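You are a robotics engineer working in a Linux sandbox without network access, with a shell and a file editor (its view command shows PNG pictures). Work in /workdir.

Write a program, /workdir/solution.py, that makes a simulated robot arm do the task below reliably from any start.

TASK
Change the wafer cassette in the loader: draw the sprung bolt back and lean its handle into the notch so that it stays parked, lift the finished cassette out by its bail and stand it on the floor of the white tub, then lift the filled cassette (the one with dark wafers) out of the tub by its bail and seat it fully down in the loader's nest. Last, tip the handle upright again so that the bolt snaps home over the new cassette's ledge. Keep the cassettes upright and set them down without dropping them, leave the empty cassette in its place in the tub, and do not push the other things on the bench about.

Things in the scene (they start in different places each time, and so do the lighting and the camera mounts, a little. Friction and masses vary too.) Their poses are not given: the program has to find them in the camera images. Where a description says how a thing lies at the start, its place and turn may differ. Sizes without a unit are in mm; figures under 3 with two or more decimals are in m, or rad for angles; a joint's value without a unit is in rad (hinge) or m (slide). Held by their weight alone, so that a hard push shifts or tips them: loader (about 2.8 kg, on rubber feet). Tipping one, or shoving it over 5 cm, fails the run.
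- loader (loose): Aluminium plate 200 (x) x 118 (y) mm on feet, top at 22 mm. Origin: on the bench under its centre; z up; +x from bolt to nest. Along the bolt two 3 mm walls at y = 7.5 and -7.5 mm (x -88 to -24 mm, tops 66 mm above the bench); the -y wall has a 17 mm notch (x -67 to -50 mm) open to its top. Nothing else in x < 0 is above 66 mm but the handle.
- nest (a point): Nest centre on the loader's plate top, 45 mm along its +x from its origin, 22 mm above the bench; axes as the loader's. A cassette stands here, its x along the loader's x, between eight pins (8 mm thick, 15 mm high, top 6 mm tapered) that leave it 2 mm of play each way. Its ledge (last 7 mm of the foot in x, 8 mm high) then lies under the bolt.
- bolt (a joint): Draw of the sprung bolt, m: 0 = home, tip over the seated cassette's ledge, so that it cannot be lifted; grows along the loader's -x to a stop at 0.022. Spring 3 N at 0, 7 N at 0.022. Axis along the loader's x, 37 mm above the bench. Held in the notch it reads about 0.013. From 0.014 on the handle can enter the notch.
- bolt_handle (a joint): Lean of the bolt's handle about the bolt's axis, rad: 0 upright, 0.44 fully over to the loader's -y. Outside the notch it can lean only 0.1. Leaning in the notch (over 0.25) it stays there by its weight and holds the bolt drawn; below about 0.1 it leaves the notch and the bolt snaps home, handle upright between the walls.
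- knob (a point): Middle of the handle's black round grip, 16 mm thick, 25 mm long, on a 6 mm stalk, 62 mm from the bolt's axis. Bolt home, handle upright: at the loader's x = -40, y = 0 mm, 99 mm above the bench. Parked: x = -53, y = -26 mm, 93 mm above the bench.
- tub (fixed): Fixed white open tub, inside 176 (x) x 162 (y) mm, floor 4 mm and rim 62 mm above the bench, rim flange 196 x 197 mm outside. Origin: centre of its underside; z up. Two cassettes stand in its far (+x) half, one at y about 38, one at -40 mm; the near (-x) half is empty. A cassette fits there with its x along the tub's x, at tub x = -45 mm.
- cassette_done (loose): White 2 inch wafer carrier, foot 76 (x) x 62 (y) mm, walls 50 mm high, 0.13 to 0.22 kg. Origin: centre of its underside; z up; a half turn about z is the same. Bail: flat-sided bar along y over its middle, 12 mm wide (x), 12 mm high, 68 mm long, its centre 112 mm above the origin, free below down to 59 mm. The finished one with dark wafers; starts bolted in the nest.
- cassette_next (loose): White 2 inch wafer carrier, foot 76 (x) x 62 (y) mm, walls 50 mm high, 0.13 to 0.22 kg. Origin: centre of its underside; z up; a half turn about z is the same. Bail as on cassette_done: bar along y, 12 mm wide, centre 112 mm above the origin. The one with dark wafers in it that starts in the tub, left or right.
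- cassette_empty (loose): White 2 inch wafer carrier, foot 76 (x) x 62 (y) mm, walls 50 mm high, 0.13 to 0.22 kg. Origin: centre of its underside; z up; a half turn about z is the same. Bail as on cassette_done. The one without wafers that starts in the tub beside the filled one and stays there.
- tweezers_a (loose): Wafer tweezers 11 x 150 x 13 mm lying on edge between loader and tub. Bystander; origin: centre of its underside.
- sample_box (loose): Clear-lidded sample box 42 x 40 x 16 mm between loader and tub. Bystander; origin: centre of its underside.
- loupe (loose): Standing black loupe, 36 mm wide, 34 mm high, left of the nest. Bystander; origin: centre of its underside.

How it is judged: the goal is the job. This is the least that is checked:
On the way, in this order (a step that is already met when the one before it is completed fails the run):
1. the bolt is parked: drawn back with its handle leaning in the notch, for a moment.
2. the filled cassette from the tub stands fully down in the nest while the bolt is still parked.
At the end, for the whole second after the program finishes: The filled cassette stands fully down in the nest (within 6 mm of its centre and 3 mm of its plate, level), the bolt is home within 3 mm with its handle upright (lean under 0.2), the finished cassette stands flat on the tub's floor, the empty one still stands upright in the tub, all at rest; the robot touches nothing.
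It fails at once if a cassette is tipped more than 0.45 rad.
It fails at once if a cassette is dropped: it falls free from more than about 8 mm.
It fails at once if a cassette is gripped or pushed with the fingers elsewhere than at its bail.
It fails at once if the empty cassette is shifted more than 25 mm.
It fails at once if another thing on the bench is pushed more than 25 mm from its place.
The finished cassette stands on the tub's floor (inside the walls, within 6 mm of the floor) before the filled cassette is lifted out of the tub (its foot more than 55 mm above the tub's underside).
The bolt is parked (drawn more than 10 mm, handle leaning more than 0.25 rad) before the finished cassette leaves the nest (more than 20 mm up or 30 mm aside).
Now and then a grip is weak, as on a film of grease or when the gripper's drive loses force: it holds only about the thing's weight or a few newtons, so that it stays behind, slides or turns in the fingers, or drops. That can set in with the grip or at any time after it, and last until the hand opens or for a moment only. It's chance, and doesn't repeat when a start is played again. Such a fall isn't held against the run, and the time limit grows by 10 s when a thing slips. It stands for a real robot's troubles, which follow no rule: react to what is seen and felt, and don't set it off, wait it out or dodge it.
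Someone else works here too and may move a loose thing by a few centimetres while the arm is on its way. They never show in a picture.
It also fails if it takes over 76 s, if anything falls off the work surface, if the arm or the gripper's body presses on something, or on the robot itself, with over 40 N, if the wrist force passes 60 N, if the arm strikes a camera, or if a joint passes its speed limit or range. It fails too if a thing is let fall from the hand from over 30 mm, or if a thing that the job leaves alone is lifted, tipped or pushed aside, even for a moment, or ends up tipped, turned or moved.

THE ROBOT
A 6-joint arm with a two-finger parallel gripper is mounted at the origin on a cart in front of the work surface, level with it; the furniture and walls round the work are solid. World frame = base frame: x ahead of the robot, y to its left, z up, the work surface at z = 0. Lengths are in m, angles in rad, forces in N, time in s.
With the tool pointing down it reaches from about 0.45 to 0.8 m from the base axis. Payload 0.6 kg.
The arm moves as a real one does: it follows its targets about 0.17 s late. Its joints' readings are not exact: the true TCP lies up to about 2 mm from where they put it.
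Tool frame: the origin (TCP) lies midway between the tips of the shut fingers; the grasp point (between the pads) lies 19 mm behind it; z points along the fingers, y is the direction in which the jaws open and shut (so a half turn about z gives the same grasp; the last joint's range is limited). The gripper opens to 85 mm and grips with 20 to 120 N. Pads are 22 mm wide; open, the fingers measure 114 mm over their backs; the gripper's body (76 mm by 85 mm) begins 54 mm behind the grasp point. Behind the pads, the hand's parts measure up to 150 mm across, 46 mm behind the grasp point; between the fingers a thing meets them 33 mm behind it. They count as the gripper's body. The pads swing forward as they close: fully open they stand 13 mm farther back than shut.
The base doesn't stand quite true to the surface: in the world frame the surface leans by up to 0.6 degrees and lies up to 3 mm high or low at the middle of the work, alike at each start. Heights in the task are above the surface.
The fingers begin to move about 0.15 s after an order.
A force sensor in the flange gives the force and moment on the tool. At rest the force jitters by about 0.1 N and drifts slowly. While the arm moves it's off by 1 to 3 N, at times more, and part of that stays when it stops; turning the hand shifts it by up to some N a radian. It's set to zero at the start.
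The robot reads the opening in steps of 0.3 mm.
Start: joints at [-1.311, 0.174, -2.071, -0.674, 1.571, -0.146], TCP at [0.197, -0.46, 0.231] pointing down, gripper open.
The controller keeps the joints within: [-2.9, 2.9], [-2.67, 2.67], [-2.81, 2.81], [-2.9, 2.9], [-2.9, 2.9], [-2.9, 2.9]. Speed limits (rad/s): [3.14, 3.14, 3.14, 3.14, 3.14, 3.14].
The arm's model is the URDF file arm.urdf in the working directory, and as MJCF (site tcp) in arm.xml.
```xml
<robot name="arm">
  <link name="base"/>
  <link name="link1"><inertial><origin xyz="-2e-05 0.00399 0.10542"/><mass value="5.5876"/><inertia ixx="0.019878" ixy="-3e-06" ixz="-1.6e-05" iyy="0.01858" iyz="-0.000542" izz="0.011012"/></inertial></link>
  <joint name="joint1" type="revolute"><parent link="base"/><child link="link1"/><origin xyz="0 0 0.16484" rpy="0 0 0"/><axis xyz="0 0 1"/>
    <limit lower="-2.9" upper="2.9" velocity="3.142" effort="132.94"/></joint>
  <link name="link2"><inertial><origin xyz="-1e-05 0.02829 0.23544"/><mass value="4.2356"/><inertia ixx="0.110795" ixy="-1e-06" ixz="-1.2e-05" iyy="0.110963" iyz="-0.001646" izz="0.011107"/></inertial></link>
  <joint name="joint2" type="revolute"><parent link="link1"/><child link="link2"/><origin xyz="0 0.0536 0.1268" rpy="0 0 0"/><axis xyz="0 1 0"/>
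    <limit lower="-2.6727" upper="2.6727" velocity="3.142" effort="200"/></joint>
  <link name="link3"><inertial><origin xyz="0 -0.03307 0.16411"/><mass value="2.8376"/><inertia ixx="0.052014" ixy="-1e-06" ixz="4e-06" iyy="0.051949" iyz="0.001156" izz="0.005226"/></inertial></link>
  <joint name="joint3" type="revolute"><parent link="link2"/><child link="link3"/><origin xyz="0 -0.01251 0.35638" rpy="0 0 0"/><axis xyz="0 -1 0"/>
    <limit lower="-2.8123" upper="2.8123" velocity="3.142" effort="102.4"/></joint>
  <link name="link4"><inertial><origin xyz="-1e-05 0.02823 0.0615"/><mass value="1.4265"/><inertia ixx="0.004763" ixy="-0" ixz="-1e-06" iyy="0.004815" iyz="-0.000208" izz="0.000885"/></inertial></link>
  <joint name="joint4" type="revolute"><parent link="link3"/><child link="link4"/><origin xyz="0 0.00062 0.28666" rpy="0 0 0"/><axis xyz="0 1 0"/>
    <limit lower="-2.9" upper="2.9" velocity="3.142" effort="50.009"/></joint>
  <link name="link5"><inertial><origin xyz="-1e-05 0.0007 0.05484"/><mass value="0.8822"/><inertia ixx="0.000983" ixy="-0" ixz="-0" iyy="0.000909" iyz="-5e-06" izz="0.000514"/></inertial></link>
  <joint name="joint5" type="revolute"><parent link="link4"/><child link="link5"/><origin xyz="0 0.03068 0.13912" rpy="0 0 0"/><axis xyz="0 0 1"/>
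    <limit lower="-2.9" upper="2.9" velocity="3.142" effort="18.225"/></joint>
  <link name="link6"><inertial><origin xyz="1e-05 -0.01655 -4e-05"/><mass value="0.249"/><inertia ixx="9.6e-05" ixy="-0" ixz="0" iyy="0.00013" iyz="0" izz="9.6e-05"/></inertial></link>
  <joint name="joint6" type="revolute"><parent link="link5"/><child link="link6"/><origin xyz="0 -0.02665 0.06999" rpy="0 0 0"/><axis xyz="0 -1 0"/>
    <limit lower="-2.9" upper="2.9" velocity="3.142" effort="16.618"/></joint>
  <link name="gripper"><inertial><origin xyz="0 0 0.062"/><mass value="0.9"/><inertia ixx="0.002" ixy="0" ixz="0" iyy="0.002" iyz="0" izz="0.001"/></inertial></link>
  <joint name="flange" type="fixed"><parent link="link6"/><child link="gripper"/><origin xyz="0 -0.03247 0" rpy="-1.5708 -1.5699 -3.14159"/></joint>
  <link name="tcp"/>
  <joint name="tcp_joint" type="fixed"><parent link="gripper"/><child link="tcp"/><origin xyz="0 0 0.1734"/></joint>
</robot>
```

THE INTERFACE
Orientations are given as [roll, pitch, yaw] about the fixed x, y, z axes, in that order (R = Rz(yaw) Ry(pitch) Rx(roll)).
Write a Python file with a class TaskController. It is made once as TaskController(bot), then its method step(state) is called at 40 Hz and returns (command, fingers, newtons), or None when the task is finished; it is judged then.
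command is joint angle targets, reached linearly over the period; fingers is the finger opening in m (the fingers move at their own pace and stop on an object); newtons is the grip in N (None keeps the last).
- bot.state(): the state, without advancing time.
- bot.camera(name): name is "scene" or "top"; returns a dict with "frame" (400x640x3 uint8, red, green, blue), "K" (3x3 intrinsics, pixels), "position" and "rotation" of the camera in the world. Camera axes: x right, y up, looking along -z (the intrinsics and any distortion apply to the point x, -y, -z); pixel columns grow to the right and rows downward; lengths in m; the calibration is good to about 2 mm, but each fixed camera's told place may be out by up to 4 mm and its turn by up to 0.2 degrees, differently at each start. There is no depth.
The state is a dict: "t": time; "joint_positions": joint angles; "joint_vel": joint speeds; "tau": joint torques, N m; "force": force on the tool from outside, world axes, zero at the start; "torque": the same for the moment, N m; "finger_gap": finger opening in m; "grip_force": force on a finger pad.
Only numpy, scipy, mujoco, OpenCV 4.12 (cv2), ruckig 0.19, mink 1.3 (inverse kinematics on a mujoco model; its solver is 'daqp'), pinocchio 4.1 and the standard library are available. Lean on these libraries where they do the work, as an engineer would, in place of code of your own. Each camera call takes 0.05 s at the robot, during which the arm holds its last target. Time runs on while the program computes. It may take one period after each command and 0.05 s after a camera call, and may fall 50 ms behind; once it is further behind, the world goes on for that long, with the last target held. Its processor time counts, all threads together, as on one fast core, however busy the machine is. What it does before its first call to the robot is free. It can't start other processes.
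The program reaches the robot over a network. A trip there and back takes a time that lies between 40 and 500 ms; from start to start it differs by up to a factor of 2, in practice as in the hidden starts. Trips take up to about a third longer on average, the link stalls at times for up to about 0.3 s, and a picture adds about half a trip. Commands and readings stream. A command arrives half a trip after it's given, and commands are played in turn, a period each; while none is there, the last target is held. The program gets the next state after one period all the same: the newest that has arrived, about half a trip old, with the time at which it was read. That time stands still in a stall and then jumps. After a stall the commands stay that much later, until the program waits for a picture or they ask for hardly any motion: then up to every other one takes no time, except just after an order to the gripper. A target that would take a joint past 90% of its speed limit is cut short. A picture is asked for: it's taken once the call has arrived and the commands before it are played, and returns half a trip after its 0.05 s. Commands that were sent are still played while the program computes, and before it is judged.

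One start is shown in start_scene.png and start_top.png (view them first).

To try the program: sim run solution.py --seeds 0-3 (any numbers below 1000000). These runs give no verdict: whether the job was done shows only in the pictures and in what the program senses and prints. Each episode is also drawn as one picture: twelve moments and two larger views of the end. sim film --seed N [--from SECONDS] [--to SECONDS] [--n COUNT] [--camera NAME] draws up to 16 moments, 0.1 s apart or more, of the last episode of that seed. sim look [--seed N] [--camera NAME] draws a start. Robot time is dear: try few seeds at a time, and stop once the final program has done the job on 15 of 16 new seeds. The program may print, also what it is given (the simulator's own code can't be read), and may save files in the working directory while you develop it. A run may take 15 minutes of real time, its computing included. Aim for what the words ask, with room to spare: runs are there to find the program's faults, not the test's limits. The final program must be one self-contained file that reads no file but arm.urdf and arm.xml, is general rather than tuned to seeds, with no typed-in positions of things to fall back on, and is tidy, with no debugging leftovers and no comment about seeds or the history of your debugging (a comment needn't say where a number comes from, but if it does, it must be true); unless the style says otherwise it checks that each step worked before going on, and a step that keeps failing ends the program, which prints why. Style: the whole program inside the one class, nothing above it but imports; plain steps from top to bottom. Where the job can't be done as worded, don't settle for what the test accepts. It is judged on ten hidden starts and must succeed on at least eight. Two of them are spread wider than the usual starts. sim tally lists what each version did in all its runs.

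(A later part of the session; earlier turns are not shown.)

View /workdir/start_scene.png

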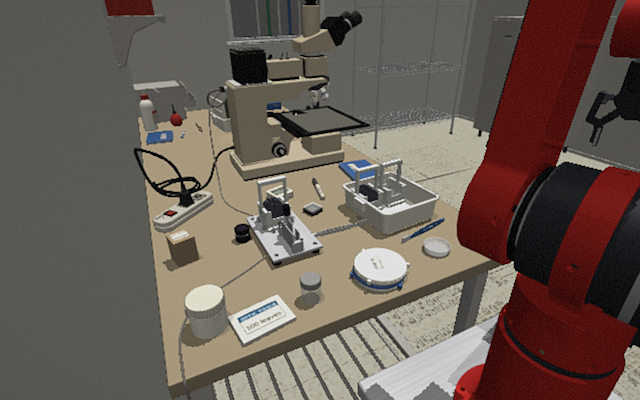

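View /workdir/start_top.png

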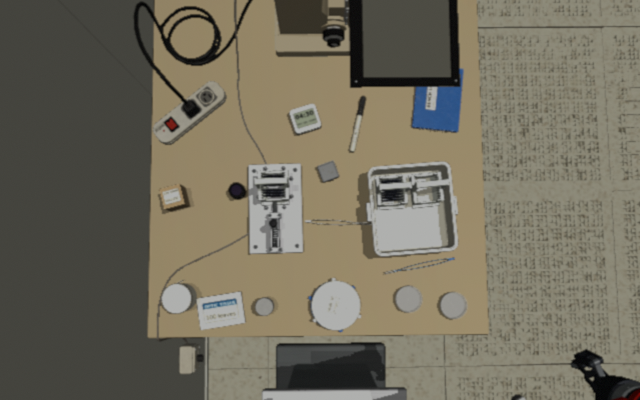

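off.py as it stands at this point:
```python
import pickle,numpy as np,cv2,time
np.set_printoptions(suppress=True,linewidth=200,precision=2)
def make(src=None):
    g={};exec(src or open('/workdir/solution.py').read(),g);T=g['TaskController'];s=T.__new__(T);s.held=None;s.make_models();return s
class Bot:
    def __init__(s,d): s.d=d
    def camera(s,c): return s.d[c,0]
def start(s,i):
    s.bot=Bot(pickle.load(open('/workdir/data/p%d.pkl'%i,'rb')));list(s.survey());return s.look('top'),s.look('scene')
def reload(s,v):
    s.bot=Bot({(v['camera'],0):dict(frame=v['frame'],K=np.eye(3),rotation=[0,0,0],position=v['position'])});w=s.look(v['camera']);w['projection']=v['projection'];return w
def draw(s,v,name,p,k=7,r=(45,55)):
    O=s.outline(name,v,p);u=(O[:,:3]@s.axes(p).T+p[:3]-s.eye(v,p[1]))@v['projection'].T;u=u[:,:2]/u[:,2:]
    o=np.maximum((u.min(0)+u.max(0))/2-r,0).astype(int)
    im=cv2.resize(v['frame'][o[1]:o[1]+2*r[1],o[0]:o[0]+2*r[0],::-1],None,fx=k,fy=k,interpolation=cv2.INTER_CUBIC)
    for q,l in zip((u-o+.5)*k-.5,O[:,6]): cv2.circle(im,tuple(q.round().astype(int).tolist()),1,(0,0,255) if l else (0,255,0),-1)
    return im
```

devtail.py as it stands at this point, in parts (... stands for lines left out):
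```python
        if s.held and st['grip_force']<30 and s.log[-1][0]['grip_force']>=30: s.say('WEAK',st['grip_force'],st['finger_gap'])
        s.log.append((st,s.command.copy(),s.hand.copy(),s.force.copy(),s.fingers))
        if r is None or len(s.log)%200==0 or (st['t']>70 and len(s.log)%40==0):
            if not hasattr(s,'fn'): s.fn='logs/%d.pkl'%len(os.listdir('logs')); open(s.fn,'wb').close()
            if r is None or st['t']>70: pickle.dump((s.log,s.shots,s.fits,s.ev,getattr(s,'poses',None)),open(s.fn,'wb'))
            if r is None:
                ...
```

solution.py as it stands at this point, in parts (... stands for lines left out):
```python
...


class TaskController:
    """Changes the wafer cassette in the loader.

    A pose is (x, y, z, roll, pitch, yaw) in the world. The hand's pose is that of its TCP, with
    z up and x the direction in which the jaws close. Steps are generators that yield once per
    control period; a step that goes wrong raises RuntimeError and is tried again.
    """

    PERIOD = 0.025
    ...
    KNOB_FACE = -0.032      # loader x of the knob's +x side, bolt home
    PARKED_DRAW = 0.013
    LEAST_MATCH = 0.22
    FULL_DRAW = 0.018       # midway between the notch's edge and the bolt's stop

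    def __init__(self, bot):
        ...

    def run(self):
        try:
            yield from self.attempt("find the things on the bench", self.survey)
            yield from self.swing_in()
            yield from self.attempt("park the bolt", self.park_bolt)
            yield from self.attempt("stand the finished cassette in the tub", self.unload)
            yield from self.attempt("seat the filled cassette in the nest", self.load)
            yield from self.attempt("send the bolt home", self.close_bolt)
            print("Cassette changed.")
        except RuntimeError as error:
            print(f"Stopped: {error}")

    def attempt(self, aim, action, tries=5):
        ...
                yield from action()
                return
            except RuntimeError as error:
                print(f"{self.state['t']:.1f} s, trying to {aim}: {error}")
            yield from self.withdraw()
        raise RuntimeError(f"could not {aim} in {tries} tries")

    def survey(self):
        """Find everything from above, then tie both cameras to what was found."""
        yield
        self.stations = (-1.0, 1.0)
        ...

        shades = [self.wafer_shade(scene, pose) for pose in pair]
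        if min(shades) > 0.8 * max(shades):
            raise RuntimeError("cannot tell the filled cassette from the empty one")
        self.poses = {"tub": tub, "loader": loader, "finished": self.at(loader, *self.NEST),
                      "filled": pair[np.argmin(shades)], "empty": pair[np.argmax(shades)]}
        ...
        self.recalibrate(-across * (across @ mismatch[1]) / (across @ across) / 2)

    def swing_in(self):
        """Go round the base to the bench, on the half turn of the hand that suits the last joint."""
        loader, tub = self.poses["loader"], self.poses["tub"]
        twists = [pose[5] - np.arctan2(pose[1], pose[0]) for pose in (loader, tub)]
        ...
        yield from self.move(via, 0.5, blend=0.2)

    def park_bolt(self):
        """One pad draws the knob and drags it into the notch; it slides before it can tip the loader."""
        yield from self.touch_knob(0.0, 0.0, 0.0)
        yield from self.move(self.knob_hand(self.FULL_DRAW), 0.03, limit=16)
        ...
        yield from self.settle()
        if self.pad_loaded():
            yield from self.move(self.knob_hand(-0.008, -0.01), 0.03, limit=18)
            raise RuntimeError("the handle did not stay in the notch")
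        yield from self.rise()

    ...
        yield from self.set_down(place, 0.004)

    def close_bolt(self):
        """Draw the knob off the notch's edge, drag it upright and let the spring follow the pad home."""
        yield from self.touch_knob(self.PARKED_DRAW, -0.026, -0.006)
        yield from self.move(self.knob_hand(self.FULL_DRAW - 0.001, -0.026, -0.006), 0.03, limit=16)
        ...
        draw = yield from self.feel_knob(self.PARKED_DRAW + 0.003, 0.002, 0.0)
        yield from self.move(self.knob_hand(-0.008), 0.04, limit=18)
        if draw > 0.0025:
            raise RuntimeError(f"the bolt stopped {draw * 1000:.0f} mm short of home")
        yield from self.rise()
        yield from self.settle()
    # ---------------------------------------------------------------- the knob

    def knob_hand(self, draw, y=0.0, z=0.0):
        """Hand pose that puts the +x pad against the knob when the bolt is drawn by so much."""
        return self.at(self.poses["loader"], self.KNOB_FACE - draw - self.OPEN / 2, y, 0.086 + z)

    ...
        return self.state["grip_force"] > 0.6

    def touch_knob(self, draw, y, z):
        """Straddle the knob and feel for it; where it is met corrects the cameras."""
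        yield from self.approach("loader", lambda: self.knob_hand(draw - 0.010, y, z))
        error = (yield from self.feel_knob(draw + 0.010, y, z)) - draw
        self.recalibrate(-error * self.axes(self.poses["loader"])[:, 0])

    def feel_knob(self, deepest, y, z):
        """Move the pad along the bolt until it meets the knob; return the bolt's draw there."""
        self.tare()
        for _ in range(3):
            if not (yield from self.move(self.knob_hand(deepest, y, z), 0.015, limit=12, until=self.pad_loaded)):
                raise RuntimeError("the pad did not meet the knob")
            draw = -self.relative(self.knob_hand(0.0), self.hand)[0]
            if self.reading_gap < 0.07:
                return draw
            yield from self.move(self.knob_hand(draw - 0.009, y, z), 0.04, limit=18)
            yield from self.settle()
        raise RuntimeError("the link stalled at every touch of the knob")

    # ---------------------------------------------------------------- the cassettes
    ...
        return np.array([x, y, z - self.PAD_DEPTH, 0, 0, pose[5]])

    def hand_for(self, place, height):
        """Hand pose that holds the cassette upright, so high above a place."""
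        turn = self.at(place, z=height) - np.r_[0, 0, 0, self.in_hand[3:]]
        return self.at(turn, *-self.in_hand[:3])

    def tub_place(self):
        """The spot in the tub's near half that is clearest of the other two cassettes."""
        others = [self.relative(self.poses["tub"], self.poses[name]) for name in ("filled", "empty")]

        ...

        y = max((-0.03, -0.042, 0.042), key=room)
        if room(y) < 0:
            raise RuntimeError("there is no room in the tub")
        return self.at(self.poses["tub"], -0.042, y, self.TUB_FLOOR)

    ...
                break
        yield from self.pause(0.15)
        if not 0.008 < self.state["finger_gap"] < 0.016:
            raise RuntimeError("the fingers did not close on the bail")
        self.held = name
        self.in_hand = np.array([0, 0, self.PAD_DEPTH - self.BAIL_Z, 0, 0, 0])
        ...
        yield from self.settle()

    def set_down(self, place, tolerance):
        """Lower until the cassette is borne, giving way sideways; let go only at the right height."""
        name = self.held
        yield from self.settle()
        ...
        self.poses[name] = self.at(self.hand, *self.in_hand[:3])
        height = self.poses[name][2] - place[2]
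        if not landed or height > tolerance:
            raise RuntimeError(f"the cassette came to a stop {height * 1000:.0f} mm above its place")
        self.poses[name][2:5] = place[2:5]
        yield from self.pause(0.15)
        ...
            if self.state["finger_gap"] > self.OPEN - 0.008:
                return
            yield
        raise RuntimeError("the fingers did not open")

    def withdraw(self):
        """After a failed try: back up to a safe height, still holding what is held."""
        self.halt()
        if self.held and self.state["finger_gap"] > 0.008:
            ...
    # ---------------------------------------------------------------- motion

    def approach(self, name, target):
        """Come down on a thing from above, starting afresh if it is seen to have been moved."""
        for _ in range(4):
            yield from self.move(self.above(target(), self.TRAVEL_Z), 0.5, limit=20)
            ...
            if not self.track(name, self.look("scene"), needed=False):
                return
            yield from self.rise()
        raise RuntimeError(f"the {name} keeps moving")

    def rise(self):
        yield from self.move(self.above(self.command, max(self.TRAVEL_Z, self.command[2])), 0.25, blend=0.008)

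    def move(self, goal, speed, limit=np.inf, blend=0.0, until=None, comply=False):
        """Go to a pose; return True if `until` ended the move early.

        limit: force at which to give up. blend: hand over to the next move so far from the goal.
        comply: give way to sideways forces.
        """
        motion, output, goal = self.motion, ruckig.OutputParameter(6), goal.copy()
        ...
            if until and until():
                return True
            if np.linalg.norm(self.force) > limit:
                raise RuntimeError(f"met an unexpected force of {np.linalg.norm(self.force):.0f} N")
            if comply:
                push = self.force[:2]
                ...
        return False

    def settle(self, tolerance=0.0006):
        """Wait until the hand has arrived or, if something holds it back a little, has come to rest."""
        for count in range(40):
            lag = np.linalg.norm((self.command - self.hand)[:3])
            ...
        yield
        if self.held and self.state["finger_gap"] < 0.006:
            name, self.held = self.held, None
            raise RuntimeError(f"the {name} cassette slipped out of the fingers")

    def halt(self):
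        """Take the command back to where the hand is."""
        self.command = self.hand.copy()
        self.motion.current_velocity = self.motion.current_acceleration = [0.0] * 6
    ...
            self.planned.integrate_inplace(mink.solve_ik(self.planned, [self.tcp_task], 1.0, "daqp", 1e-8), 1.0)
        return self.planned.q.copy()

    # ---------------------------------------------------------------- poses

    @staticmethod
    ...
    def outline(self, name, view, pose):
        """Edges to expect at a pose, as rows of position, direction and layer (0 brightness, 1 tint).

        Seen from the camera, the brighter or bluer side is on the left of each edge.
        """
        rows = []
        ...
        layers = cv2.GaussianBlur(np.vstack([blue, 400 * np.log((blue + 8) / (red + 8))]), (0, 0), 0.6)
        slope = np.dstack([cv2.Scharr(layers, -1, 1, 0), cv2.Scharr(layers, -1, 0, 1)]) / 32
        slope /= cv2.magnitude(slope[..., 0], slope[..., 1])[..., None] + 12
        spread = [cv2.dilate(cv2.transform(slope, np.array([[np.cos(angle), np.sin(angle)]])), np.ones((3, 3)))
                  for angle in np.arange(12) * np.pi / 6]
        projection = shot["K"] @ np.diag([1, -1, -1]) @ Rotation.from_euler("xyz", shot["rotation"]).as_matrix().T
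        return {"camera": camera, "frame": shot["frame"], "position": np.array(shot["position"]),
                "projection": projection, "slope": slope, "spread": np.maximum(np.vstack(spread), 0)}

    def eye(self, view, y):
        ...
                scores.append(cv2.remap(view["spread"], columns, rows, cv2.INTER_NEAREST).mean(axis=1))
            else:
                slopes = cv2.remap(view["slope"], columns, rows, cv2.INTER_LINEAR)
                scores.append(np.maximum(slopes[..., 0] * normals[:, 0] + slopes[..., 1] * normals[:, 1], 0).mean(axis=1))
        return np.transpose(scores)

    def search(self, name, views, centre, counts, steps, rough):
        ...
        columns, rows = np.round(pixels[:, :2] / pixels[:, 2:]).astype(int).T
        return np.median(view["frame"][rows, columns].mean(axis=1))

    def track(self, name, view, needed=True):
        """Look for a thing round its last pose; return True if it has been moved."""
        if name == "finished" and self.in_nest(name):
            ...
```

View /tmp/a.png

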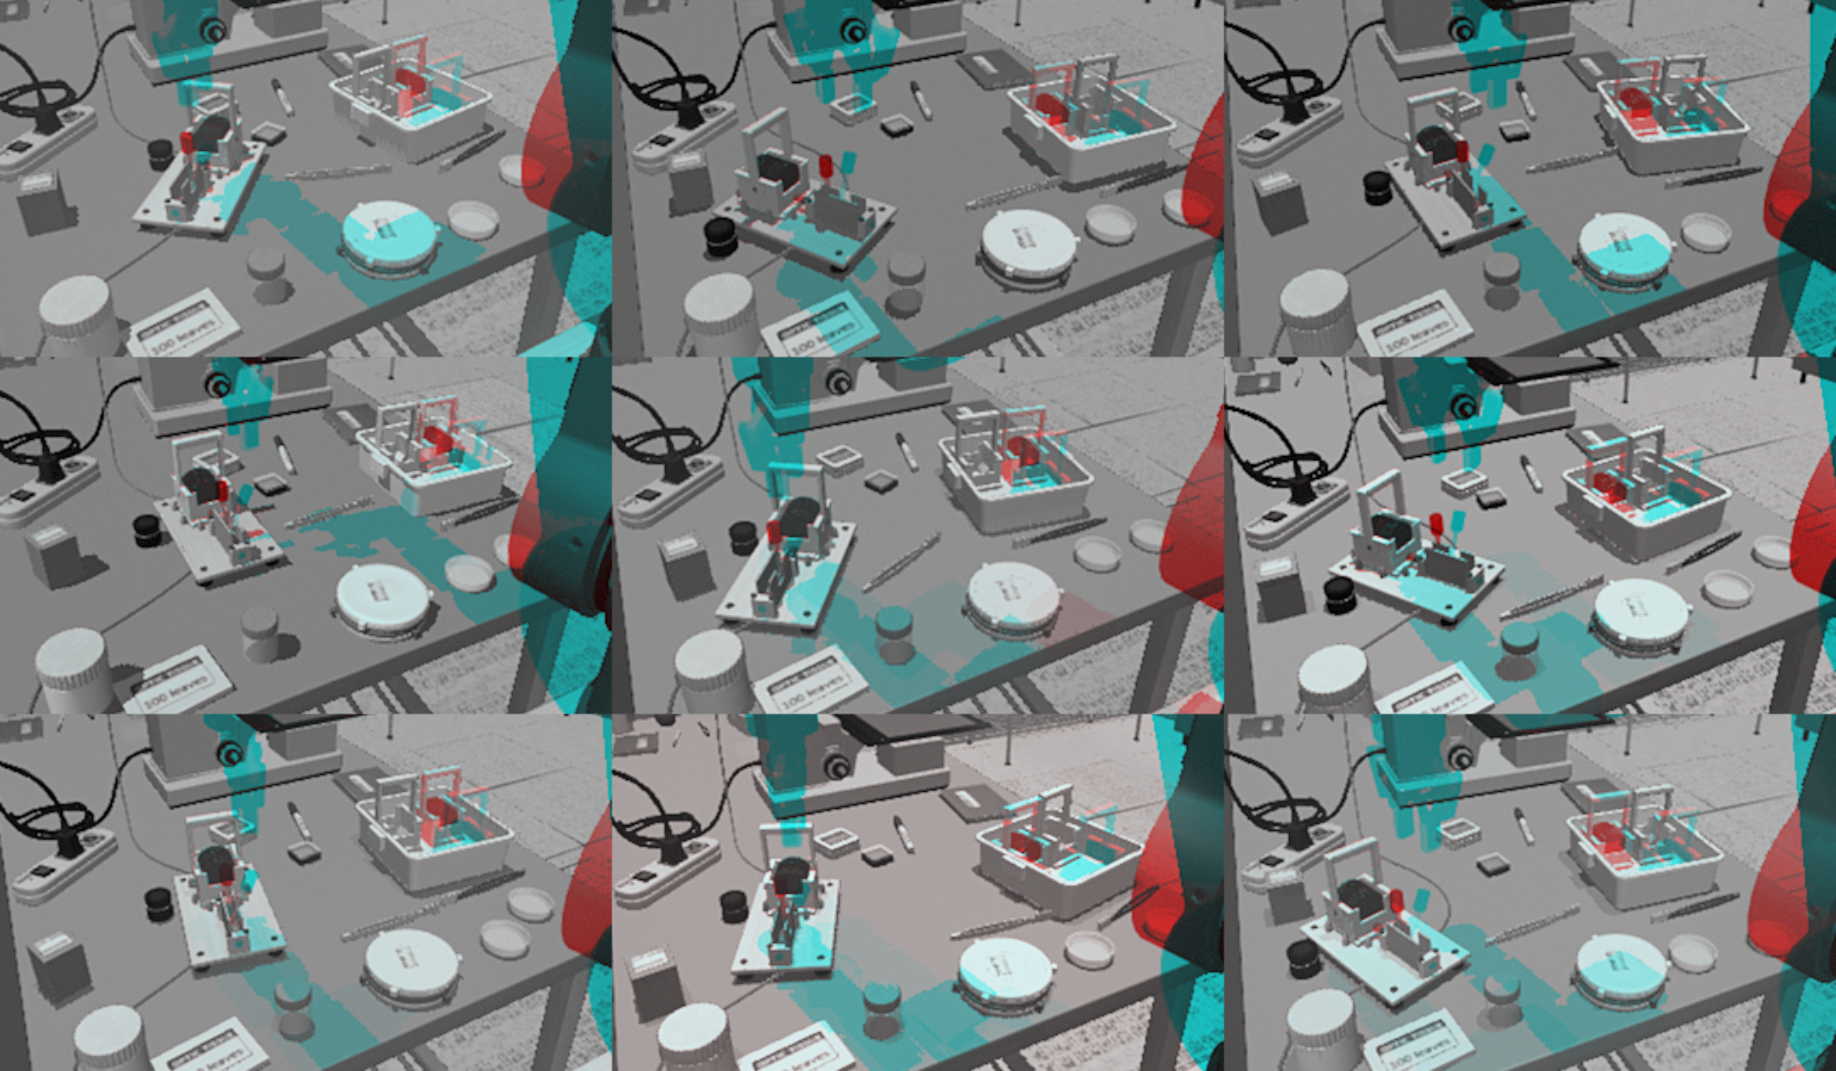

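```bash
cd /workdir; cp solution.py v1.py; cat > solution.py <<'E'
import cv2
import mink
import mujoco
import numpy as np
import ruckig
from scipy.spatial.transform import Rotation


class TaskController:
    """Changes the wafer cassette in the loader.

    A pose is (x, y, z, roll, pitch, yaw) in the world. The hand's pose is that of its TCP, with
    z up and x the direction in which the jaws close. Steps are generators that yield once per
    control period; a step that goes wrong raises RuntimeError and is tried again.
    """

    PERIOD = 0.025
    OPEN = 0.040            # finger opening round the knob or a bail
    GRIP = 40.0
    HARD_GRIP = 120.0       # for a grip that is felt to weaken
    TRAVEL_Z = 0.165        # empty fingertips clear every bail
    HOVER_Z = 0.085         # a carried cassette's foot clears the tub's rim and the bolt's walls
    TCP_ON_BAIL = 0.093     # above the cassette's foot, with the bail in the middle of the pads
    NEST = (0.045, 0.0, 0.022)
    TUB_FLOOR = 0.004
    KNOB_FACE = -0.032      # loader x of the knob's +x side, bolt home
    PARKED_DRAW = 0.013
    FULL_DRAW = 0.018       # midway between the notch's edge and the bolt's stop
    LEAST_MATCH = 0.3
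    CASSETTES = ("finished", "filled", "empty")

    def __init__(self, bot):
        self.bot = bot
        self.make_models()
        model = mujoco.MjModel.from_xml_path("arm.xml")
        self.planned = mink.Configuration(model)
        self.measured = mink.Configuration(model)
        self.tcp_task = mink.FrameTask("tcp", "site", position_cost=1.0, orientation_cost=1.0)
        self.ruckig = ruckig.Ruckig(6, self.PERIOD)
        self.motion = ruckig.InputParameter(6)
        self.motion.synchronization = ruckig.Synchronization.Phase
        self.jaw_turn = np.pi / 2
        self.fingers = self.OPEN
        self.held = None        # name of the cassette in the hand
        self.in_hand = None     # its pose relative to the hand
        self.weak = False       # the present grip has lost force
        self.forces = []
        self.force_zero = np.zeros(3)
        self.sense(bot.state())
        self.planned.update(self.state["joint_positions"])
        self.halt()
        self.steps = self.run()

    def step(self, state):
        self.sense(state)
        try:
            next(self.steps)
        except StopIteration:
            return None
        return self.solve_joints(), self.fingers, self.HARD_GRIP if self.weak else self.GRIP

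    # ---------------------------------------------------------------- the job

    def run(self):
        try:
            yield from self.attempt("find the things on the bench", self.survey)
            yield from self.swing_in()
            yield from self.attempt("park the bolt", self.park_bolt)
            yield from self.attempt("stand the finished cassette in the tub", self.unload)
            yield from self.attempt("seat the filled cassette in the nest", self.load)
            yield from self.attempt("send the bolt home", self.close_bolt)
            print("Cassette changed.")
        except RuntimeError as error:
            print(f"Stopped: {error}")

    def attempt(self, aim, action, tries=6):
        for failures in range(tries):
            self.failures = failures
            try:
                yield from action()
                return
            except RuntimeError as error:
                print(f"{self.state['t']:.1f} s, trying to {aim}: {error}")
            yield from self.withdraw()
        raise RuntimeError(f"could not {aim} in {tries} tries")

    def survey(self):
        """Find everything from above, then tie both cameras to what was found."""
        yield
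        self.stations = (-1.0, 1.0)
        self.bias = {"top": np.zeros((2, 3)), "scene": np.zeros((2, 3))}
        top, scene = self.look("top"), self.look("scene")
        mid_reach = np.array([0.58, 0, 0, 0, 0, 0])
        tub = self.find("tub", [top], mid_reach, x=0.2, y=0.4, yaw=0.75)
        loader = self.find("loader", [top], mid_reach, x=0.2, y=0.4, yaw=1.4)
        pair = [self.find("empty", [top], self.at(tub, 0.04, y, self.TUB_FLOOR), x=0.02, y=0.015, yaw=0.15)
                for y in (0.038, -0.04)]
        mismatch = np.array([(pose - self.find(name, [scene], pose, x=0.025, y=0.025))[:3]
                             for name, pose in (("tub", tub), ("loader", loader))])
        self.stations = (tub[1], loader[1])
        self.bias["scene"] = mismatch

        shades = [self.wafer_shade(scene, pose) for pose in pair]
        if min(shades) > 0.8 * max(shades):
            raise RuntimeError("cannot tell the filled cassette from the empty one")
        self.poses = {"tub": tub, "loader": loader, "finished": self.at(loader, *self.NEST),
                      "filled": pair[np.argmin(shades)], "empty": pair[np.argmax(shades)]}

        # Across its line of sight the scene camera is as good as the top one: split the difference.
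        across = np.cross(loader[:3] - scene["position"], (0, 0, 1))
        self.recalibrate(-across * (across @ mismatch[1]) / (across @ across) / 2)

    def swing_in(self):
        """Go round the base to the bench, on the half turn of the hand that suits the last joint."""
        loader, tub = self.poses["loader"], self.poses["tub"]
        twists = [pose[5] - np.arctan2(pose[1], pose[0]) for pose in (loader, tub)]
        self.jaw_turn = np.pi / 2 if max(twists) + min(twists) < 0.6 else -np.pi / 2
        self.sense(self.state)
        self.halt()
        via = self.above((self.command + loader) / 2, self.command[2])
        via[:2] *= 0.55 / np.linalg.norm(via[:2])
        yield from self.move(via, 0.5, blend=0.2)

    def park_bolt(self):
        """One pad draws the knob and drags it into the notch; it slides before it can tip the loader."""
        yield from self.touch_knob(0.0, 0.0, 0.0)
        yield from self.move(self.knob_hand(self.FULL_DRAW), 0.03, limit=16)
        yield from self.settle()
        yield from self.move(self.knob_hand(self.FULL_DRAW, -0.031, -0.006), 0.04, limit=18)
        yield from self.settle()
        yield from self.move(self.knob_hand(0.005, -0.029, -0.006), 0.03, limit=18)
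        yield from self.settle()
        if self.pad_loaded():
            yield from self.move(self.knob_hand(-0.008, -0.01), 0.03, limit=18)
            raise RuntimeError("the handle did not stay in the notch")
        yield from self.rise()

    def unload(self):
        if self.failures and not self.held:
            yield from self.find_again("finished")
            if self.in_tub("finished"):
                return
        if not self.held:
            top = self.look("top")
            self.track("empty", top)
            self.track("filled", top)
            yield from self.pick("finished", self.tub_place())
        yield from self.carry(self.tub_place())
        scene = self.look("scene")
        self.see_in_hand(scene)
        self.track("filled", scene)
        place = self.tub_place()
        yield from self.carry(place)
        yield from self.move(self.hand_for(place, 0.010), 0.12, limit=8)
        yield from self.set_down(place, 0.006)

    def load(self):
        if self.failures and not self.held:
            yield from self.find_again("filled")
            if self.in_nest("filled"):
                return
        if not self.held:
            yield from self.pick("filled", self.nest())
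        yield from self.carry(self.nest())
        for height, speed in ((0.028, 0.12), (0.018, 0.06)):
            scene = self.look("scene")
            self.see_in_hand(scene)
            if self.track("loader", scene):
                yield from self.carry(self.nest())
            yield from self.move(self.hand_for(self.nest(), height), speed, limit=8)
            yield from self.settle()
        yield from self.set_down(self.nest(), 0.004)

    def close_bolt(self):
        """Draw the knob off the notch's edge, drag it upright and let the spring follow the pad home."""
        yield from self.touch_knob(self.PARKED_DRAW, -0.026, -0.006)
        yield from self.move(self.knob_hand(self.FULL_DRAW, -0.026, -0.006), 0.03, limit=16)
        yield from self.settle()
        yield from self.move(self.knob_hand(self.FULL_DRAW, 0.004), 0.04, limit=18)
        yield from self.settle()
        yield from self.move(self.knob_hand(-0.006, 0.002), 0.035, limit=18)
        yield from self.settle()
        draw = yield from self.feel_knob(self.FULL_DRAW, 0.002, 0.0)
        yield from self.move(self.knob_hand(-0.008), 0.04, limit=18)
        if draw > 0.0025:
            raise RuntimeError(f"the bolt stopped {draw * 1000:.0f} mm short of home")
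        yield from self.rise()
        yield from self.settle()

    # ---------------------------------------------------------------- the knob

    def knob_hand(self, draw, y=0.0, z=0.0):
        """Hand pose that puts the +x pad against the knob when the bolt is drawn by so much."""
        return self.at(self.poses["loader"], self.KNOB_FACE - draw - self.OPEN / 2, y, 0.086 + z)

    def pad_loaded(self):
        return self.state["grip_force"] > 0.6

    def touch_knob(self, draw, y, z):
        """Straddle the knob and feel for it; where it is met corrects the cameras."""
        yield from self.approach("loader", lambda: self.knob_hand(draw - 0.012, y, z))
        error = (yield from self.feel_knob(draw + 0.014, y, z)) - draw
        self.recalibrate(-error * self.axes(self.poses["loader"])[:, 0])

    def feel_knob(self, deepest, y, z):
        """Move the pad along the bolt until it meets the knob; return the bolt's draw there."""
        self.tare()
        for _ in range(4):
            if not (yield from self.creep(self.knob_hand(deepest, y, z), 0.015, self.pad_loaded)):
                raise RuntimeError("the pad did not meet the knob")
            draw = -self.relative(self.knob_hand(0.0), self.hand)[0]
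            if self.reading_gap < 0.07:     # a stall of the link would hide the moment of contact
                return draw
            yield from self.move(self.knob_hand(draw - 0.009, y, z), 0.04, limit=18)
            yield from self.settle()
        raise RuntimeError("the link stalled at every touch of the knob")

    # ---------------------------------------------------------------- the cassettes

    def nest(self):
        return self.at(self.poses["loader"], *self.NEST)

    def in_nest(self, name):
        offset = self.relative(self.nest(), self.poses[name])
        return np.abs(offset[:3]).max() < 0.005 and not offset[3:5].any()

    def in_tub(self, name):
        offset = self.relative(self.poses["tub"], self.poses[name])
        return np.abs(offset[:2]).max() < 0.06 and offset[2] < self.TUB_FLOOR + 0.005 and not offset[3:5].any()

    def others(self, name):
        """Poses of the other cassettes that stand about."""
        return [self.poses[other] for other in self.CASSETTES if other not in (name, self.held)]

    def tub_place(self):
        """The spot in the tub's near half that is clearest of the other two cassettes."""
        others = [self.relative(self.poses["tub"], pose) for pose in self.others("finished")]

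        def room(y):
            return min(0.005, *(max(other[0] - 0.034, abs(other[1] - y) - 0.068) for other in others))

        y = max((-0.03, -0.042, 0.042), key=room)
        if room(y) < 0:
            raise RuntimeError("there is no room in the tub")
        return self.at(self.poses["tub"], -0.042, y, self.TUB_FLOOR)

    def held_pose(self):
        return self.at(self.hand, *self.in_hand[:3]) + np.r_[0, 0, 0, self.in_hand[3:]]

    def hand_for(self, place, height):
        """Hand pose that holds the cassette upright, so high above a place."""
        return self.at(self.at(place, z=height) - np.r_[0, 0, 0, self.in_hand[3:]], *-self.in_hand[:3])

    def carrying_z(self, place):
        """The lowest hand height at which the held cassette clears the bails and the knob on its way."""
        start = self.held_pose()
        tops = [self.at(pose, 0, y, 0.118) for pose in self.others(self.held) for y in (-0.034, 0, 0.034)]
        tops.append(self.at(self.poses["loader"], -0.053, -0.026, 0.108))
        foot_z = self.HOVER_Z
        for pose in np.linspace(start, place, 25):
            if np.linalg.norm((pose - start)[:2]) > 0.025:
                for top in tops:
                    if np.all(np.abs(self.relative(pose, top)[:2]) < (0.062, 0.058)):
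                        foot_z = max(foot_z, top[2] + 0.02)
        return foot_z - self.in_hand[2]

    def pick(self, name, place):
        """Grip a cassette by its bail and lift it; if the grip weakens on the way up, put it back."""
        yield from self.approach(name, lambda: self.at(self.poses[name], z=self.TCP_ON_BAIL))
        self.fingers = 0.0
        for _ in range(50):
            yield
            if self.state["finger_gap"] < 0.016:
                break
        yield from self.pause(0.2)
        if not 0.008 < self.state["finger_gap"] < 0.016:
            raise RuntimeError("the fingers did not close on the bail")
        self.held, self.in_hand = name, np.array([0, 0, -self.TCP_ON_BAIL, 0, 0, 0])
        start = self.command.copy()
        for z, speed in ((start[2] + 0.018, 0.05), (self.carrying_z(place), 0.25)):
            if (yield from self.move(self.above(start, z), speed, limit=20, blend=0.008, until=lambda: self.weak)):
                yield from self.move(self.above(start, min(start[2] + 0.02, self.command[2])), 0.15, limit=20)
                yield from self.creep(start, 0.025, lambda: self.force[2] > 4.0, comply=True)
                self.held = None
                raise RuntimeError("the grip went weak, so the cassette was put back")

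    def carry(self, place):
        """Take the held cassette, as low as is safe, to hover over a place."""
        hover = self.hand_for(place, self.HOVER_Z - place[2])
        if np.linalg.norm((hover - self.command)[:2]) > 0.012:
            z = self.carrying_z(place)
            yield from self.move(self.above(self.command, z), 0.25, limit=20, blend=0.008)
            yield from self.move(self.above(hover, z), 0.35, limit=20)
            yield from self.settle(0.003)
            self.tare()
        yield from self.move(hover, 0.2, limit=10)
        yield from self.settle(0.001)

    def set_down(self, place, tolerance):
        """Lower until the cassette is borne, giving way sideways; let go only at the right height."""
        name = self.held
        yield from self.settle()
        self.tare()
        yield from self.creep(self.hand_for(place, -0.008), 0.012, lambda: self.force[2] > 4.5, comply=True)
        if self.force[2] < 1.0:
            raise RuntimeError("the cassette did not touch down")
        self.command[2] = self.hand[2]
        if self.weak or self.held_pose()[2] - place[2] > tolerance:
            yield from self.pause(0.3)
            self.see_in_hand(self.look("scene"))
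        height = self.held_pose()[2] - place[2]
        if height > tolerance:
            raise RuntimeError(f"the cassette came to a stop {height * 1000:.0f} mm above its place")
        self.poses[name] = place
        yield from self.pause(0.15)
        yield from self.release()
        yield from self.rise()
        if not self.seen_in_place(name):
            raise RuntimeError("the cassette is not seen standing where it was put")

    def release(self):
        self.held, self.weak, self.fingers = None, False, self.OPEN
        for _ in range(60):
            if self.state["finger_gap"] > self.OPEN - 0.008:
                return
            yield
        raise RuntimeError("the fingers did not open")

    def withdraw(self):
        """After a failed try: back up to a safe height, still holding what is held."""
        if self.held:
            try:
                yield from self.move(self.above(self.command, self.command[2] + 0.03), 0.05)
            except RuntimeError as error:
                print(f"{self.state['t']:.1f} s, backing up: {error}")
        if not self.held:
            yield from self.move(self.command, 0.25)
            yield from self.release()
            yield from self.rise()

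    def find_again(self, name):
        """Find a cassette that may have fallen, with the arm out of both cameras' way if need be."""
        yield from self.settle(0.003)
        if self.seen_in_place(name):
            return
        guess = self.poses[name] * (1, 1, 0, 0, 0, 1) + (0, 0, 0.02, 0, 0, 0)
        bearing = np.arctan2(guess[1], guess[0])
        bearing += -0.55 if bearing > 0 else 0.55
        aside = np.array([0.55 * np.cos(bearing), 0.55 * np.sin(bearing), 0.22, 0, 0, guess[5]])
        yield from self.move(self.above(self.command, aside[2]), 0.3, blend=0.02)
        yield from self.move(aside, 0.5)
        views = [self.look("top"), self.look("scene")]
        self.track("loader", views[1])
        pose, _ = self.fit(name, views, guess, self.others(name), x=0.09, y=0.09, z=0.02, yaw=0.6)
        pose = self.find(name, views, pose, x=0.01, y=0.01, z=0.008, roll=0.35, pitch=0.35, yaw=0.05)
        if np.abs(pose[3:5]).max() < 0.06:
            pose = self.find(name, views, pose * (1, 1, 1, 0, 0, 1), x=0.005, y=0.005, z=0.004, yaw=0.05)
        self.poses[name] = pose
        if self.in_nest(name):
            pose[2] = self.NEST[2]

    # ---------------------------------------------------------------- motion

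    def approach(self, name, target):
        """Come down on a thing from above, starting afresh if it is seen to have been moved."""
        for _ in range(4):
            yield from self.move(self.above(target(), max(self.TRAVEL_Z, target()[2] + 0.04)), 0.5, limit=25)
            yield from self.settle(0.003)
            if self.track(name, self.look("scene")):
                continue
            self.tare()
            yield from self.move(target(), 0.12, limit=8)
            yield from self.settle()
            if not self.track(name, self.look("scene")):
                self.tare()
                return
            yield from self.rise()
        raise RuntimeError(f"the {name} keeps moving")

    def rise(self):
        yield from self.move(self.above(self.command, max(self.TRAVEL_Z, self.command[2])), 0.25, blend=0.008)

    def move(self, goal, speed, limit=np.inf, blend=0.0, until=None):
        """Go to a pose; return True if `until` ended the move early.

        limit: force at which to give up. blend: hand over to the next move so far from the goal.
        """
        motion, output = self.motion, ruckig.OutputParameter(6)
        motion.current_position, motion.target_position = self.command, goal
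        motion.max_velocity = [speed] * 3 + [0.6, 0.6, 1.5]
        motion.max_acceleration = [0.6 if self.weak else 1.2] * 3 + [3.0, 3.0, 5.0]
        motion.max_jerk = [10.0] * 3 + [30.0] * 3
        self.ruckig.reset()
        while not (until and until()):
            result = self.ruckig.update(motion, output)
            output.pass_to_input(motion)
            self.command = np.array(output.new_position)
            yield from self.tick(limit)
            if result != ruckig.Result.Working or np.linalg.norm((goal - self.command)[:3]) < blend:
                return False
        return True

    def creep(self, goal, speed, until, comply=False):
        """Feel the way to a position, never far ahead of the last reading; return True if `until` came true."""
        goal, readings_at_goal = goal[:3].copy(), 0
        self.motion.current_velocity = self.motion.current_acceleration = [0.0] * 6
        while readings_at_goal < 16:
            if until():
                return True
            if comply:
                push = self.force[:2]
                give = 0.0008 * self.PERIOD * push * (1 - 1.5 / max(np.linalg.norm(push), 1.5))
                goal[:2] += give
                self.command[:2] += give
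            way = goal - self.command[:3]
            distance = np.linalg.norm(way)
            if distance > 1e-6 and np.linalg.norm((self.command - self.hand)[:3]) < 0.4 * speed:
                self.command[:3] += way * min(1, speed * self.PERIOD / distance)
                readings_at_goal = 0
            else:
                readings_at_goal += self.reading_gap > 0
            yield from self.tick(limit=20)
        return False

    def settle(self, tolerance=0.0006):
        """Wait until the hand has arrived or, if something holds it back a little, has come to rest."""
        for count in range(50):
            lag = np.linalg.norm((self.command - self.hand)[:3])
            if lag < tolerance or (count > 12 and lag < 0.004 and np.abs(self.state["joint_vel"]).max() < 0.012):
                return
            yield from self.tick()

    def pause(self, seconds):
        for _ in range(round(seconds / self.PERIOD)):
            yield from self.tick()

    def tick(self, limit=np.inf):
        """Let one period pass, watching the grip and the wrist force."""
        yield
        if self.held and self.state["finger_gap"] < 0.006:
            name, self.held = self.held, None
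            pose = self.held_pose()
            if np.linalg.norm((pose - self.poses[name])[:2]) > 0.01:
                self.poses[name] = pose
            raise RuntimeError(f"the {name} cassette slipped out of the fingers")
        if self.held and self.state["grip_force"] < 0.88 * self.GRIP:
            self.weak = True
        if np.linalg.norm(self.force) > limit:
            self.halt()
            raise RuntimeError(f"met an unexpected force of {np.linalg.norm(self.force):.0f} N")

    def halt(self):
        """Take the command back to where the hand is."""
        self.command = self.hand.copy()
        self.motion.current_velocity = self.motion.current_acceleration = [0.0] * 6

    def tare(self):
        self.force_zero = np.mean(self.forces, axis=0)
        self.force = np.zeros(3)

    def sense(self, state):
        self.reading_gap = state["t"] - self.state["t"] if self.forces else self.PERIOD
        self.state = state
        if self.reading_gap > 0:
            self.forces = self.forces[-4:] + [state["force"]]
        self.force = np.mean(self.forces[-2:], axis=0) - self.force_zero
        self.measured.update(state["joint_positions"])
        tcp = self.measured.get_transform_frame_to_world("tcp", "site")
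        turn = Rotation.from_matrix(tcp.rotation().as_matrix()) * self.tool_turn().inv()
        self.hand = np.r_[tcp.translation(), turn.as_euler("xyz")]

    def tool_turn(self):
        return Rotation.from_euler("xyz", (np.pi, 0, self.jaw_turn))

    def solve_joints(self):
        turn = mink.SO3.from_matrix(self.axes(self.command) @ self.tool_turn().as_matrix())
        self.tcp_task.set_target(mink.SE3.from_rotation_and_translation(turn, self.command[:3]))
        for _ in range(2):
            self.planned.integrate_inplace(mink.solve_ik(self.planned, [self.tcp_task], 1.0, "daqp", 1e-8), 1.0)
        return self.planned.q.copy()

E
python - <<'E'
v=open('v1.py').read()
i=v.index("    # ---------------------------------------------------------------- poses");j=v.index("    def track(")
t=v[i:j]+'''    def track(self, name, view):
        """Look for a thing round its last pose; return True if it has been moved."""
        if name != "loader" and self.in_nest(name):
            return self.track("loader", view)
        old = self.poses[name]
        pose, score = self.fit(name, [view], old, () if name == "loader" else self.others(name), x=0.06, y=0.06, yaw=0.4)
        slack = (0.002, 0.02) if name == "loader" else (0.005, 0.12)
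        if score < self.LEAST_MATCH or (np.linalg.norm((pose - old)[:2]) < slack[0] and abs(pose[5] - old[5]) < slack[1]):
            return False
        if name == "loader":
            for cassette in filter(self.in_nest, self.CASSETTES):
                self.poses[cassette] = self.at(pose, *self.NEST)
        self.poses[name] = pose
        return True

    def seen_in_place(self, name):
        old = self.poses[name]
        pose, score = self.fit(name, [self.look("scene")], old, x=0.025, y=0.025, yaw=0.1)
        return (self.in_nest(name) or self.in_tub(name)) and score > self.LEAST_MATCH \\
            and np.linalg.norm((pose - old)[:2]) < 0.008

    def see_in_hand(self, view):
        """The jaws fix the cassette's x and yaw; see how it has slid or turned between them."""
        guess = self.at(self.hand, z=-self.TCP_ON_BAIL - 0.005)
        pose, score = self.fit(self.held, [view], guess, y=0.03, z=0.022, roll=0.28)
        if abs(pose[3] - guess[3]) < 0.04:
            pose, score = self.fit(self.held, [view], np.r_[pose[:3], guess[3:]], y=0.005, z=0.004)
        if score > self.LEAST_MATCH:
            self.in_hand = self.relative(self.hand, pose)
'''
t=t.replace('''        projection = shot["K"]''','''        projection = shot["K"]''')
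t=t.replace('''                scores.append(np.maximum(slopes[..., 0] * normals[:, 0] + slopes[..., 1] * normals[:, 1], 0).mean(axis=1))
''','''                across = slopes[..., 0] * np.float32(normals[:, 0]) + slopes[..., 1] * np.float32(normals[:, 1])
                scores.append(np.maximum(across, -across * (outline[:, 6] > 0)).mean(axis=1))
''')
t=t.replace('''        spread = [cv2.dilate(cv2.transform(slope, np.array([[np.cos(angle), np.sin(angle)]])), np.ones((3, 3)))
                  for angle in np.arange(12) * np.pi / 6]
''','''        spread = []     # for the rough search: the edges in each of twelve directions, widened
        for angle in np.arange(12) * np.pi / 6:
            brightness, tint = np.split(cv2.transform(slope, np.array([[np.cos(angle), np.sin(angle)]])), 2)
            spread += [cv2.dilate(layer, np.ones((3, 3))) for layer in (np.maximum(brightness, 0), np.abs(tint))]
''').replace('np.maximum(np.vstack(spread), 0)','np.vstack(spread)')
t=t.replace("Seen from the camera, the brighter or bluer side is on the left of each edge.","Seen from the camera, the brighter side is on the left of an edge; tint may change either way.")
open('solution.py','a').write(t)
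E
cat > t6.py <<'E'
from off import *
s=make()
for n in range(1,10):
    log,shots,fits,ev,poses=pickle.load(open('logs/%d.pkl'%n,'rb'));print('log',n)
    for f in fits:
        v=shots[f[0]][1];s.bias,s.stations,s.held=f[6:9];s.hand=shots[f[0]][2]
        if v['camera']=='top' or f[1] in('loader','tub','empty'): continue
        v=reload(s,v);t=time.process_time()
        if s.held==f[1]:
            guess=s.at(s.hand,z=-.098);p,sc=s.fit(s.held,[v],guess,y=.03,z=.022,roll=.28);s.see_in_hand(v)
            print('  held',s.relative(s.hand,p)[1:4]*1e3,'%.2f'%sc,s.in_hand[1:4]*1e3,'%.2f'%(time.process_time()-t))
        elif not s.held:
            s.poses=poses;p,sc=s.fit('finished',[v],s.at(poses['tub'],-.042,-.03,.004),x=.025,y=.025,yaw=.1)
            q,sq=s.fit('finished',[v],s.at(poses['tub'],-.042,.042,.004),x=.015,y=.015,yaw=.1)
            print('  done in tub',s.relative(poses['tub'],p)[[0,1,5]]*1e3,'%.2f none %.2f'%(sc,sq),'filled %.2f'%s.fit('filled',[v],f[4],x=.01,y=.01,yaw=.1)[1])
E
python t6.py
```

```text
log 1
  held [ -0.   -94.     4.38] 0.56 [ -0.31 -94.     0.  ] 0.05
  held [ -0.77 -95.77  13.13] 0.48 [ -1.08 -95.52   0.  ] 0.05
  done in tub [-34.19 -32.48  97.5 ] 0.33 none 0.22 filled 0.39
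  done in tub [-33.23 -32.63 127.5 ] 0.32 none 0.20 filled 0.37
  held [ -0.79 -91.3   17.5 ] 0.44 [ -1.73 -91.05   0.  ] 0.05
  held [  0.31 -90.25   0.  ] 0.55 [  0.31 -90.5    0.  ] 0.04
  held [  0.   -90.25  -4.38] 0.55 [  0.   -90.25   0.  ] 0.04
log 2
  held [ -2.21 -96.51 -13.13] 0.60 [ -1.59 -96.51   0.  ] 0.04
  held [ -3.71 -98.94 -17.5 ] 0.54 [ -3.08 -98.94   0.  ] 0.04
  done in tub [-42.31 -29.69   0.  ] 0.48 none 0.22 filled 0.48
  done in tub [-42.94 -29.68 -15.  ] 0.48 none 0.23 filled 0.45
  held [ -3.44 -93.94  -8.75] 0.51 [ -2.82 -93.94   0.  ] 0.04
  held [ -1.26 -90.5   -8.75] 0.58 [ -0.63 -90.5    0.  ] 0.04
  held [ -0.94 -90.25  -4.38] 0.58 [ -0.94 -90.25   0.  ] 0.04
log 3
  held [ -0.94 -94.26 -17.5 ] 0.61 [ -0.   -94.01   0.  ] 0.04
  held [ -4.98 -97.5  -39.38] 0.54 [ -2.8  -97.25   0.  ] 0.04
  done in tub [-37.31 -32.5    7.5 ] 0.49 none 0.21 filled 0.40
  done in tub [-37.31 -32.5    7.5 ] 0.49 none 0.19 filled 0.43
  held [ -1.43 -92.23  -8.75] 0.52 [ -1.12 -92.23   0.  ] 0.04
  held [ -0.62 -90.   -17.5 ] 0.61 [ -0.   -90.25   0.  ] 0.04
  held [ -1.56 -90.04 -21.88] 0.59 [ -0.63 -90.04   0.  ] 0.04
log 4
  held [ -1.22 -95.29  -8.75] 0.61 [ -0.91 -95.29   0.  ] 0.04
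  held [ -2.19 -97.     8.75] 0.53 [ -2.5 -97.    0. ] 0.04
  done in tub [-41.37 -29.69  15.  ] 0.48 none 0.25 filled 0.45
  done in tub [-41.37 -29.69  15.  ] 0.48 none 0.25 filled 0.40
  held [ -1.56 -94.17  21.88] 0.50 [ -2.49 -94.17   0.  ] 0.04
  held [ -0.31 -90.75  -8.75] 0.61 [ -0.   -90.75   0.  ] 0.04
  held [ -0.63 -89.5  -13.13] 0.60 [ -0.  -89.5   0. ] 0.04
log 5
  held [  0.94 -94.25   0.  ] 0.56 [  0.94 -94.25   0.  ] 0.04
  held [ -1.11 -97.12  -8.75] 0.36 [ -0.49 -96.87   0.  ] 0.04
  done in tub [-43.6  -28.58 -15.  ] 0.34 none 0.30 filled 0.37
  done in tub [-43.87 -28.13  -7.5 ] 0.30 none 0.29 filled 0.39
  held [ -0.62 -93.75   8.75] 0.35 [ -0.94 -93.75   0.  ] 0.04
  held [  0.63 -90.25   0.  ] 0.55 [  0.63 -90.25   0.  ] 0.04
  held [  0.31 -90.     0.  ] 0.56 [  0.31 -90.     0.  ] 0.04
log 6
  held [ -0.62 -94.51 -17.5 ] 0.60 [  0.32 -94.51   0.  ] 0.04
  held [  6.56 -97.27  96.25] 0.36 [  6.56 -97.27  96.25] 0.04
  done in tub [-39.83 -31.89  30.  ] 0.54 none 0.33 filled 0.54
  done in tub [-39.83 -31.88  30.  ] 0.53 none 0.33 filled 0.52
  held [  1.87 -94.77  21.88] 0.41 [  0.93 -93.27   0.  ] 0.05
  held [ -0.31 -89.99 -17.5 ] 0.58 [  0.63 -89.99   0.  ] 0.04
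  held [ -1.25 -90.25 -21.88] 0.59 [ -0.   -90.25   0.  ] 0.04
log 7
  held [ -1.26 -94.29 -17.5 ] 0.56 [ -0.01 -94.29   0.  ] 0.04
  held [-10.69 -98.96 -83.12] 0.49 [-10.69 -98.96 -83.12] 0.04
  done in tub [-42.93 -31.56 -15.  ] 0.33 none 0.22 filled 0.36
  done in tub [-42.93 -32.2  -30.  ] 0.34 none 0.24 filled 0.34
  held [ -0.63 -91.25  -4.38] 0.45 [ -0.31 -91.25   0.  ] 0.04
  held [  0.62 -89.51  -8.75] 0.56 [  1.24 -89.51   0.  ] 0.04
  held [  0.62 -90.01   0.  ] 0.54 [  0.62 -90.01   0.  ] 0.04
log 8
  held [  0.31 -96.25   0.  ] 0.59 [  0.31 -96.25   0.  ] 0.05
  held [ -0.93 -95.76 -21.88] 0.42 [  0.01 -95.76   0.  ] 0.05
  done in tub [-40.12 -32.81 -15.  ] 0.48 none 0.25 filled 0.36
  done in tub [-40.13 -32.81  -7.5 ] 0.48 none 0.25 filled 0.37
  held [ -0.31 -93.76  -8.75] 0.41 [  0.   -93.76   0.  ] 0.05
  held [  1.56 -92.     4.38] 0.58 [  1.56 -92.     0.  ] 0.04
  held [  1.56 -92.25   8.75] 0.50 [  0.94 -92.25   0.  ] 0.04
log 9
  held [ -1.25 -94.   -21.88] 0.55 [ -0.31 -94.     0.  ] 0.04
  held [  1.54 -97.62  48.13] 0.30 [  1.54 -97.62  48.13] 0.03
  done in tub [-39.79 -30.63  30.  ] 0.44 none 0.26 filled 0.46
  done in tub [-39.78 -30.64  30.  ] 0.47 none 0.27 filled 0.47
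  held [ -1.56 -92.04 -17.5 ] 0.46 [ -0.63 -92.29   0.  ] 0.04
  held [ -0.3  -89.52  -8.75] 0.54 [  0.32 -89.52   0.  ] 0.05
  held [ -0.9  -89.05  -8.75] 0.54 [ -0.59 -89.05   0.  ] 0.04
```

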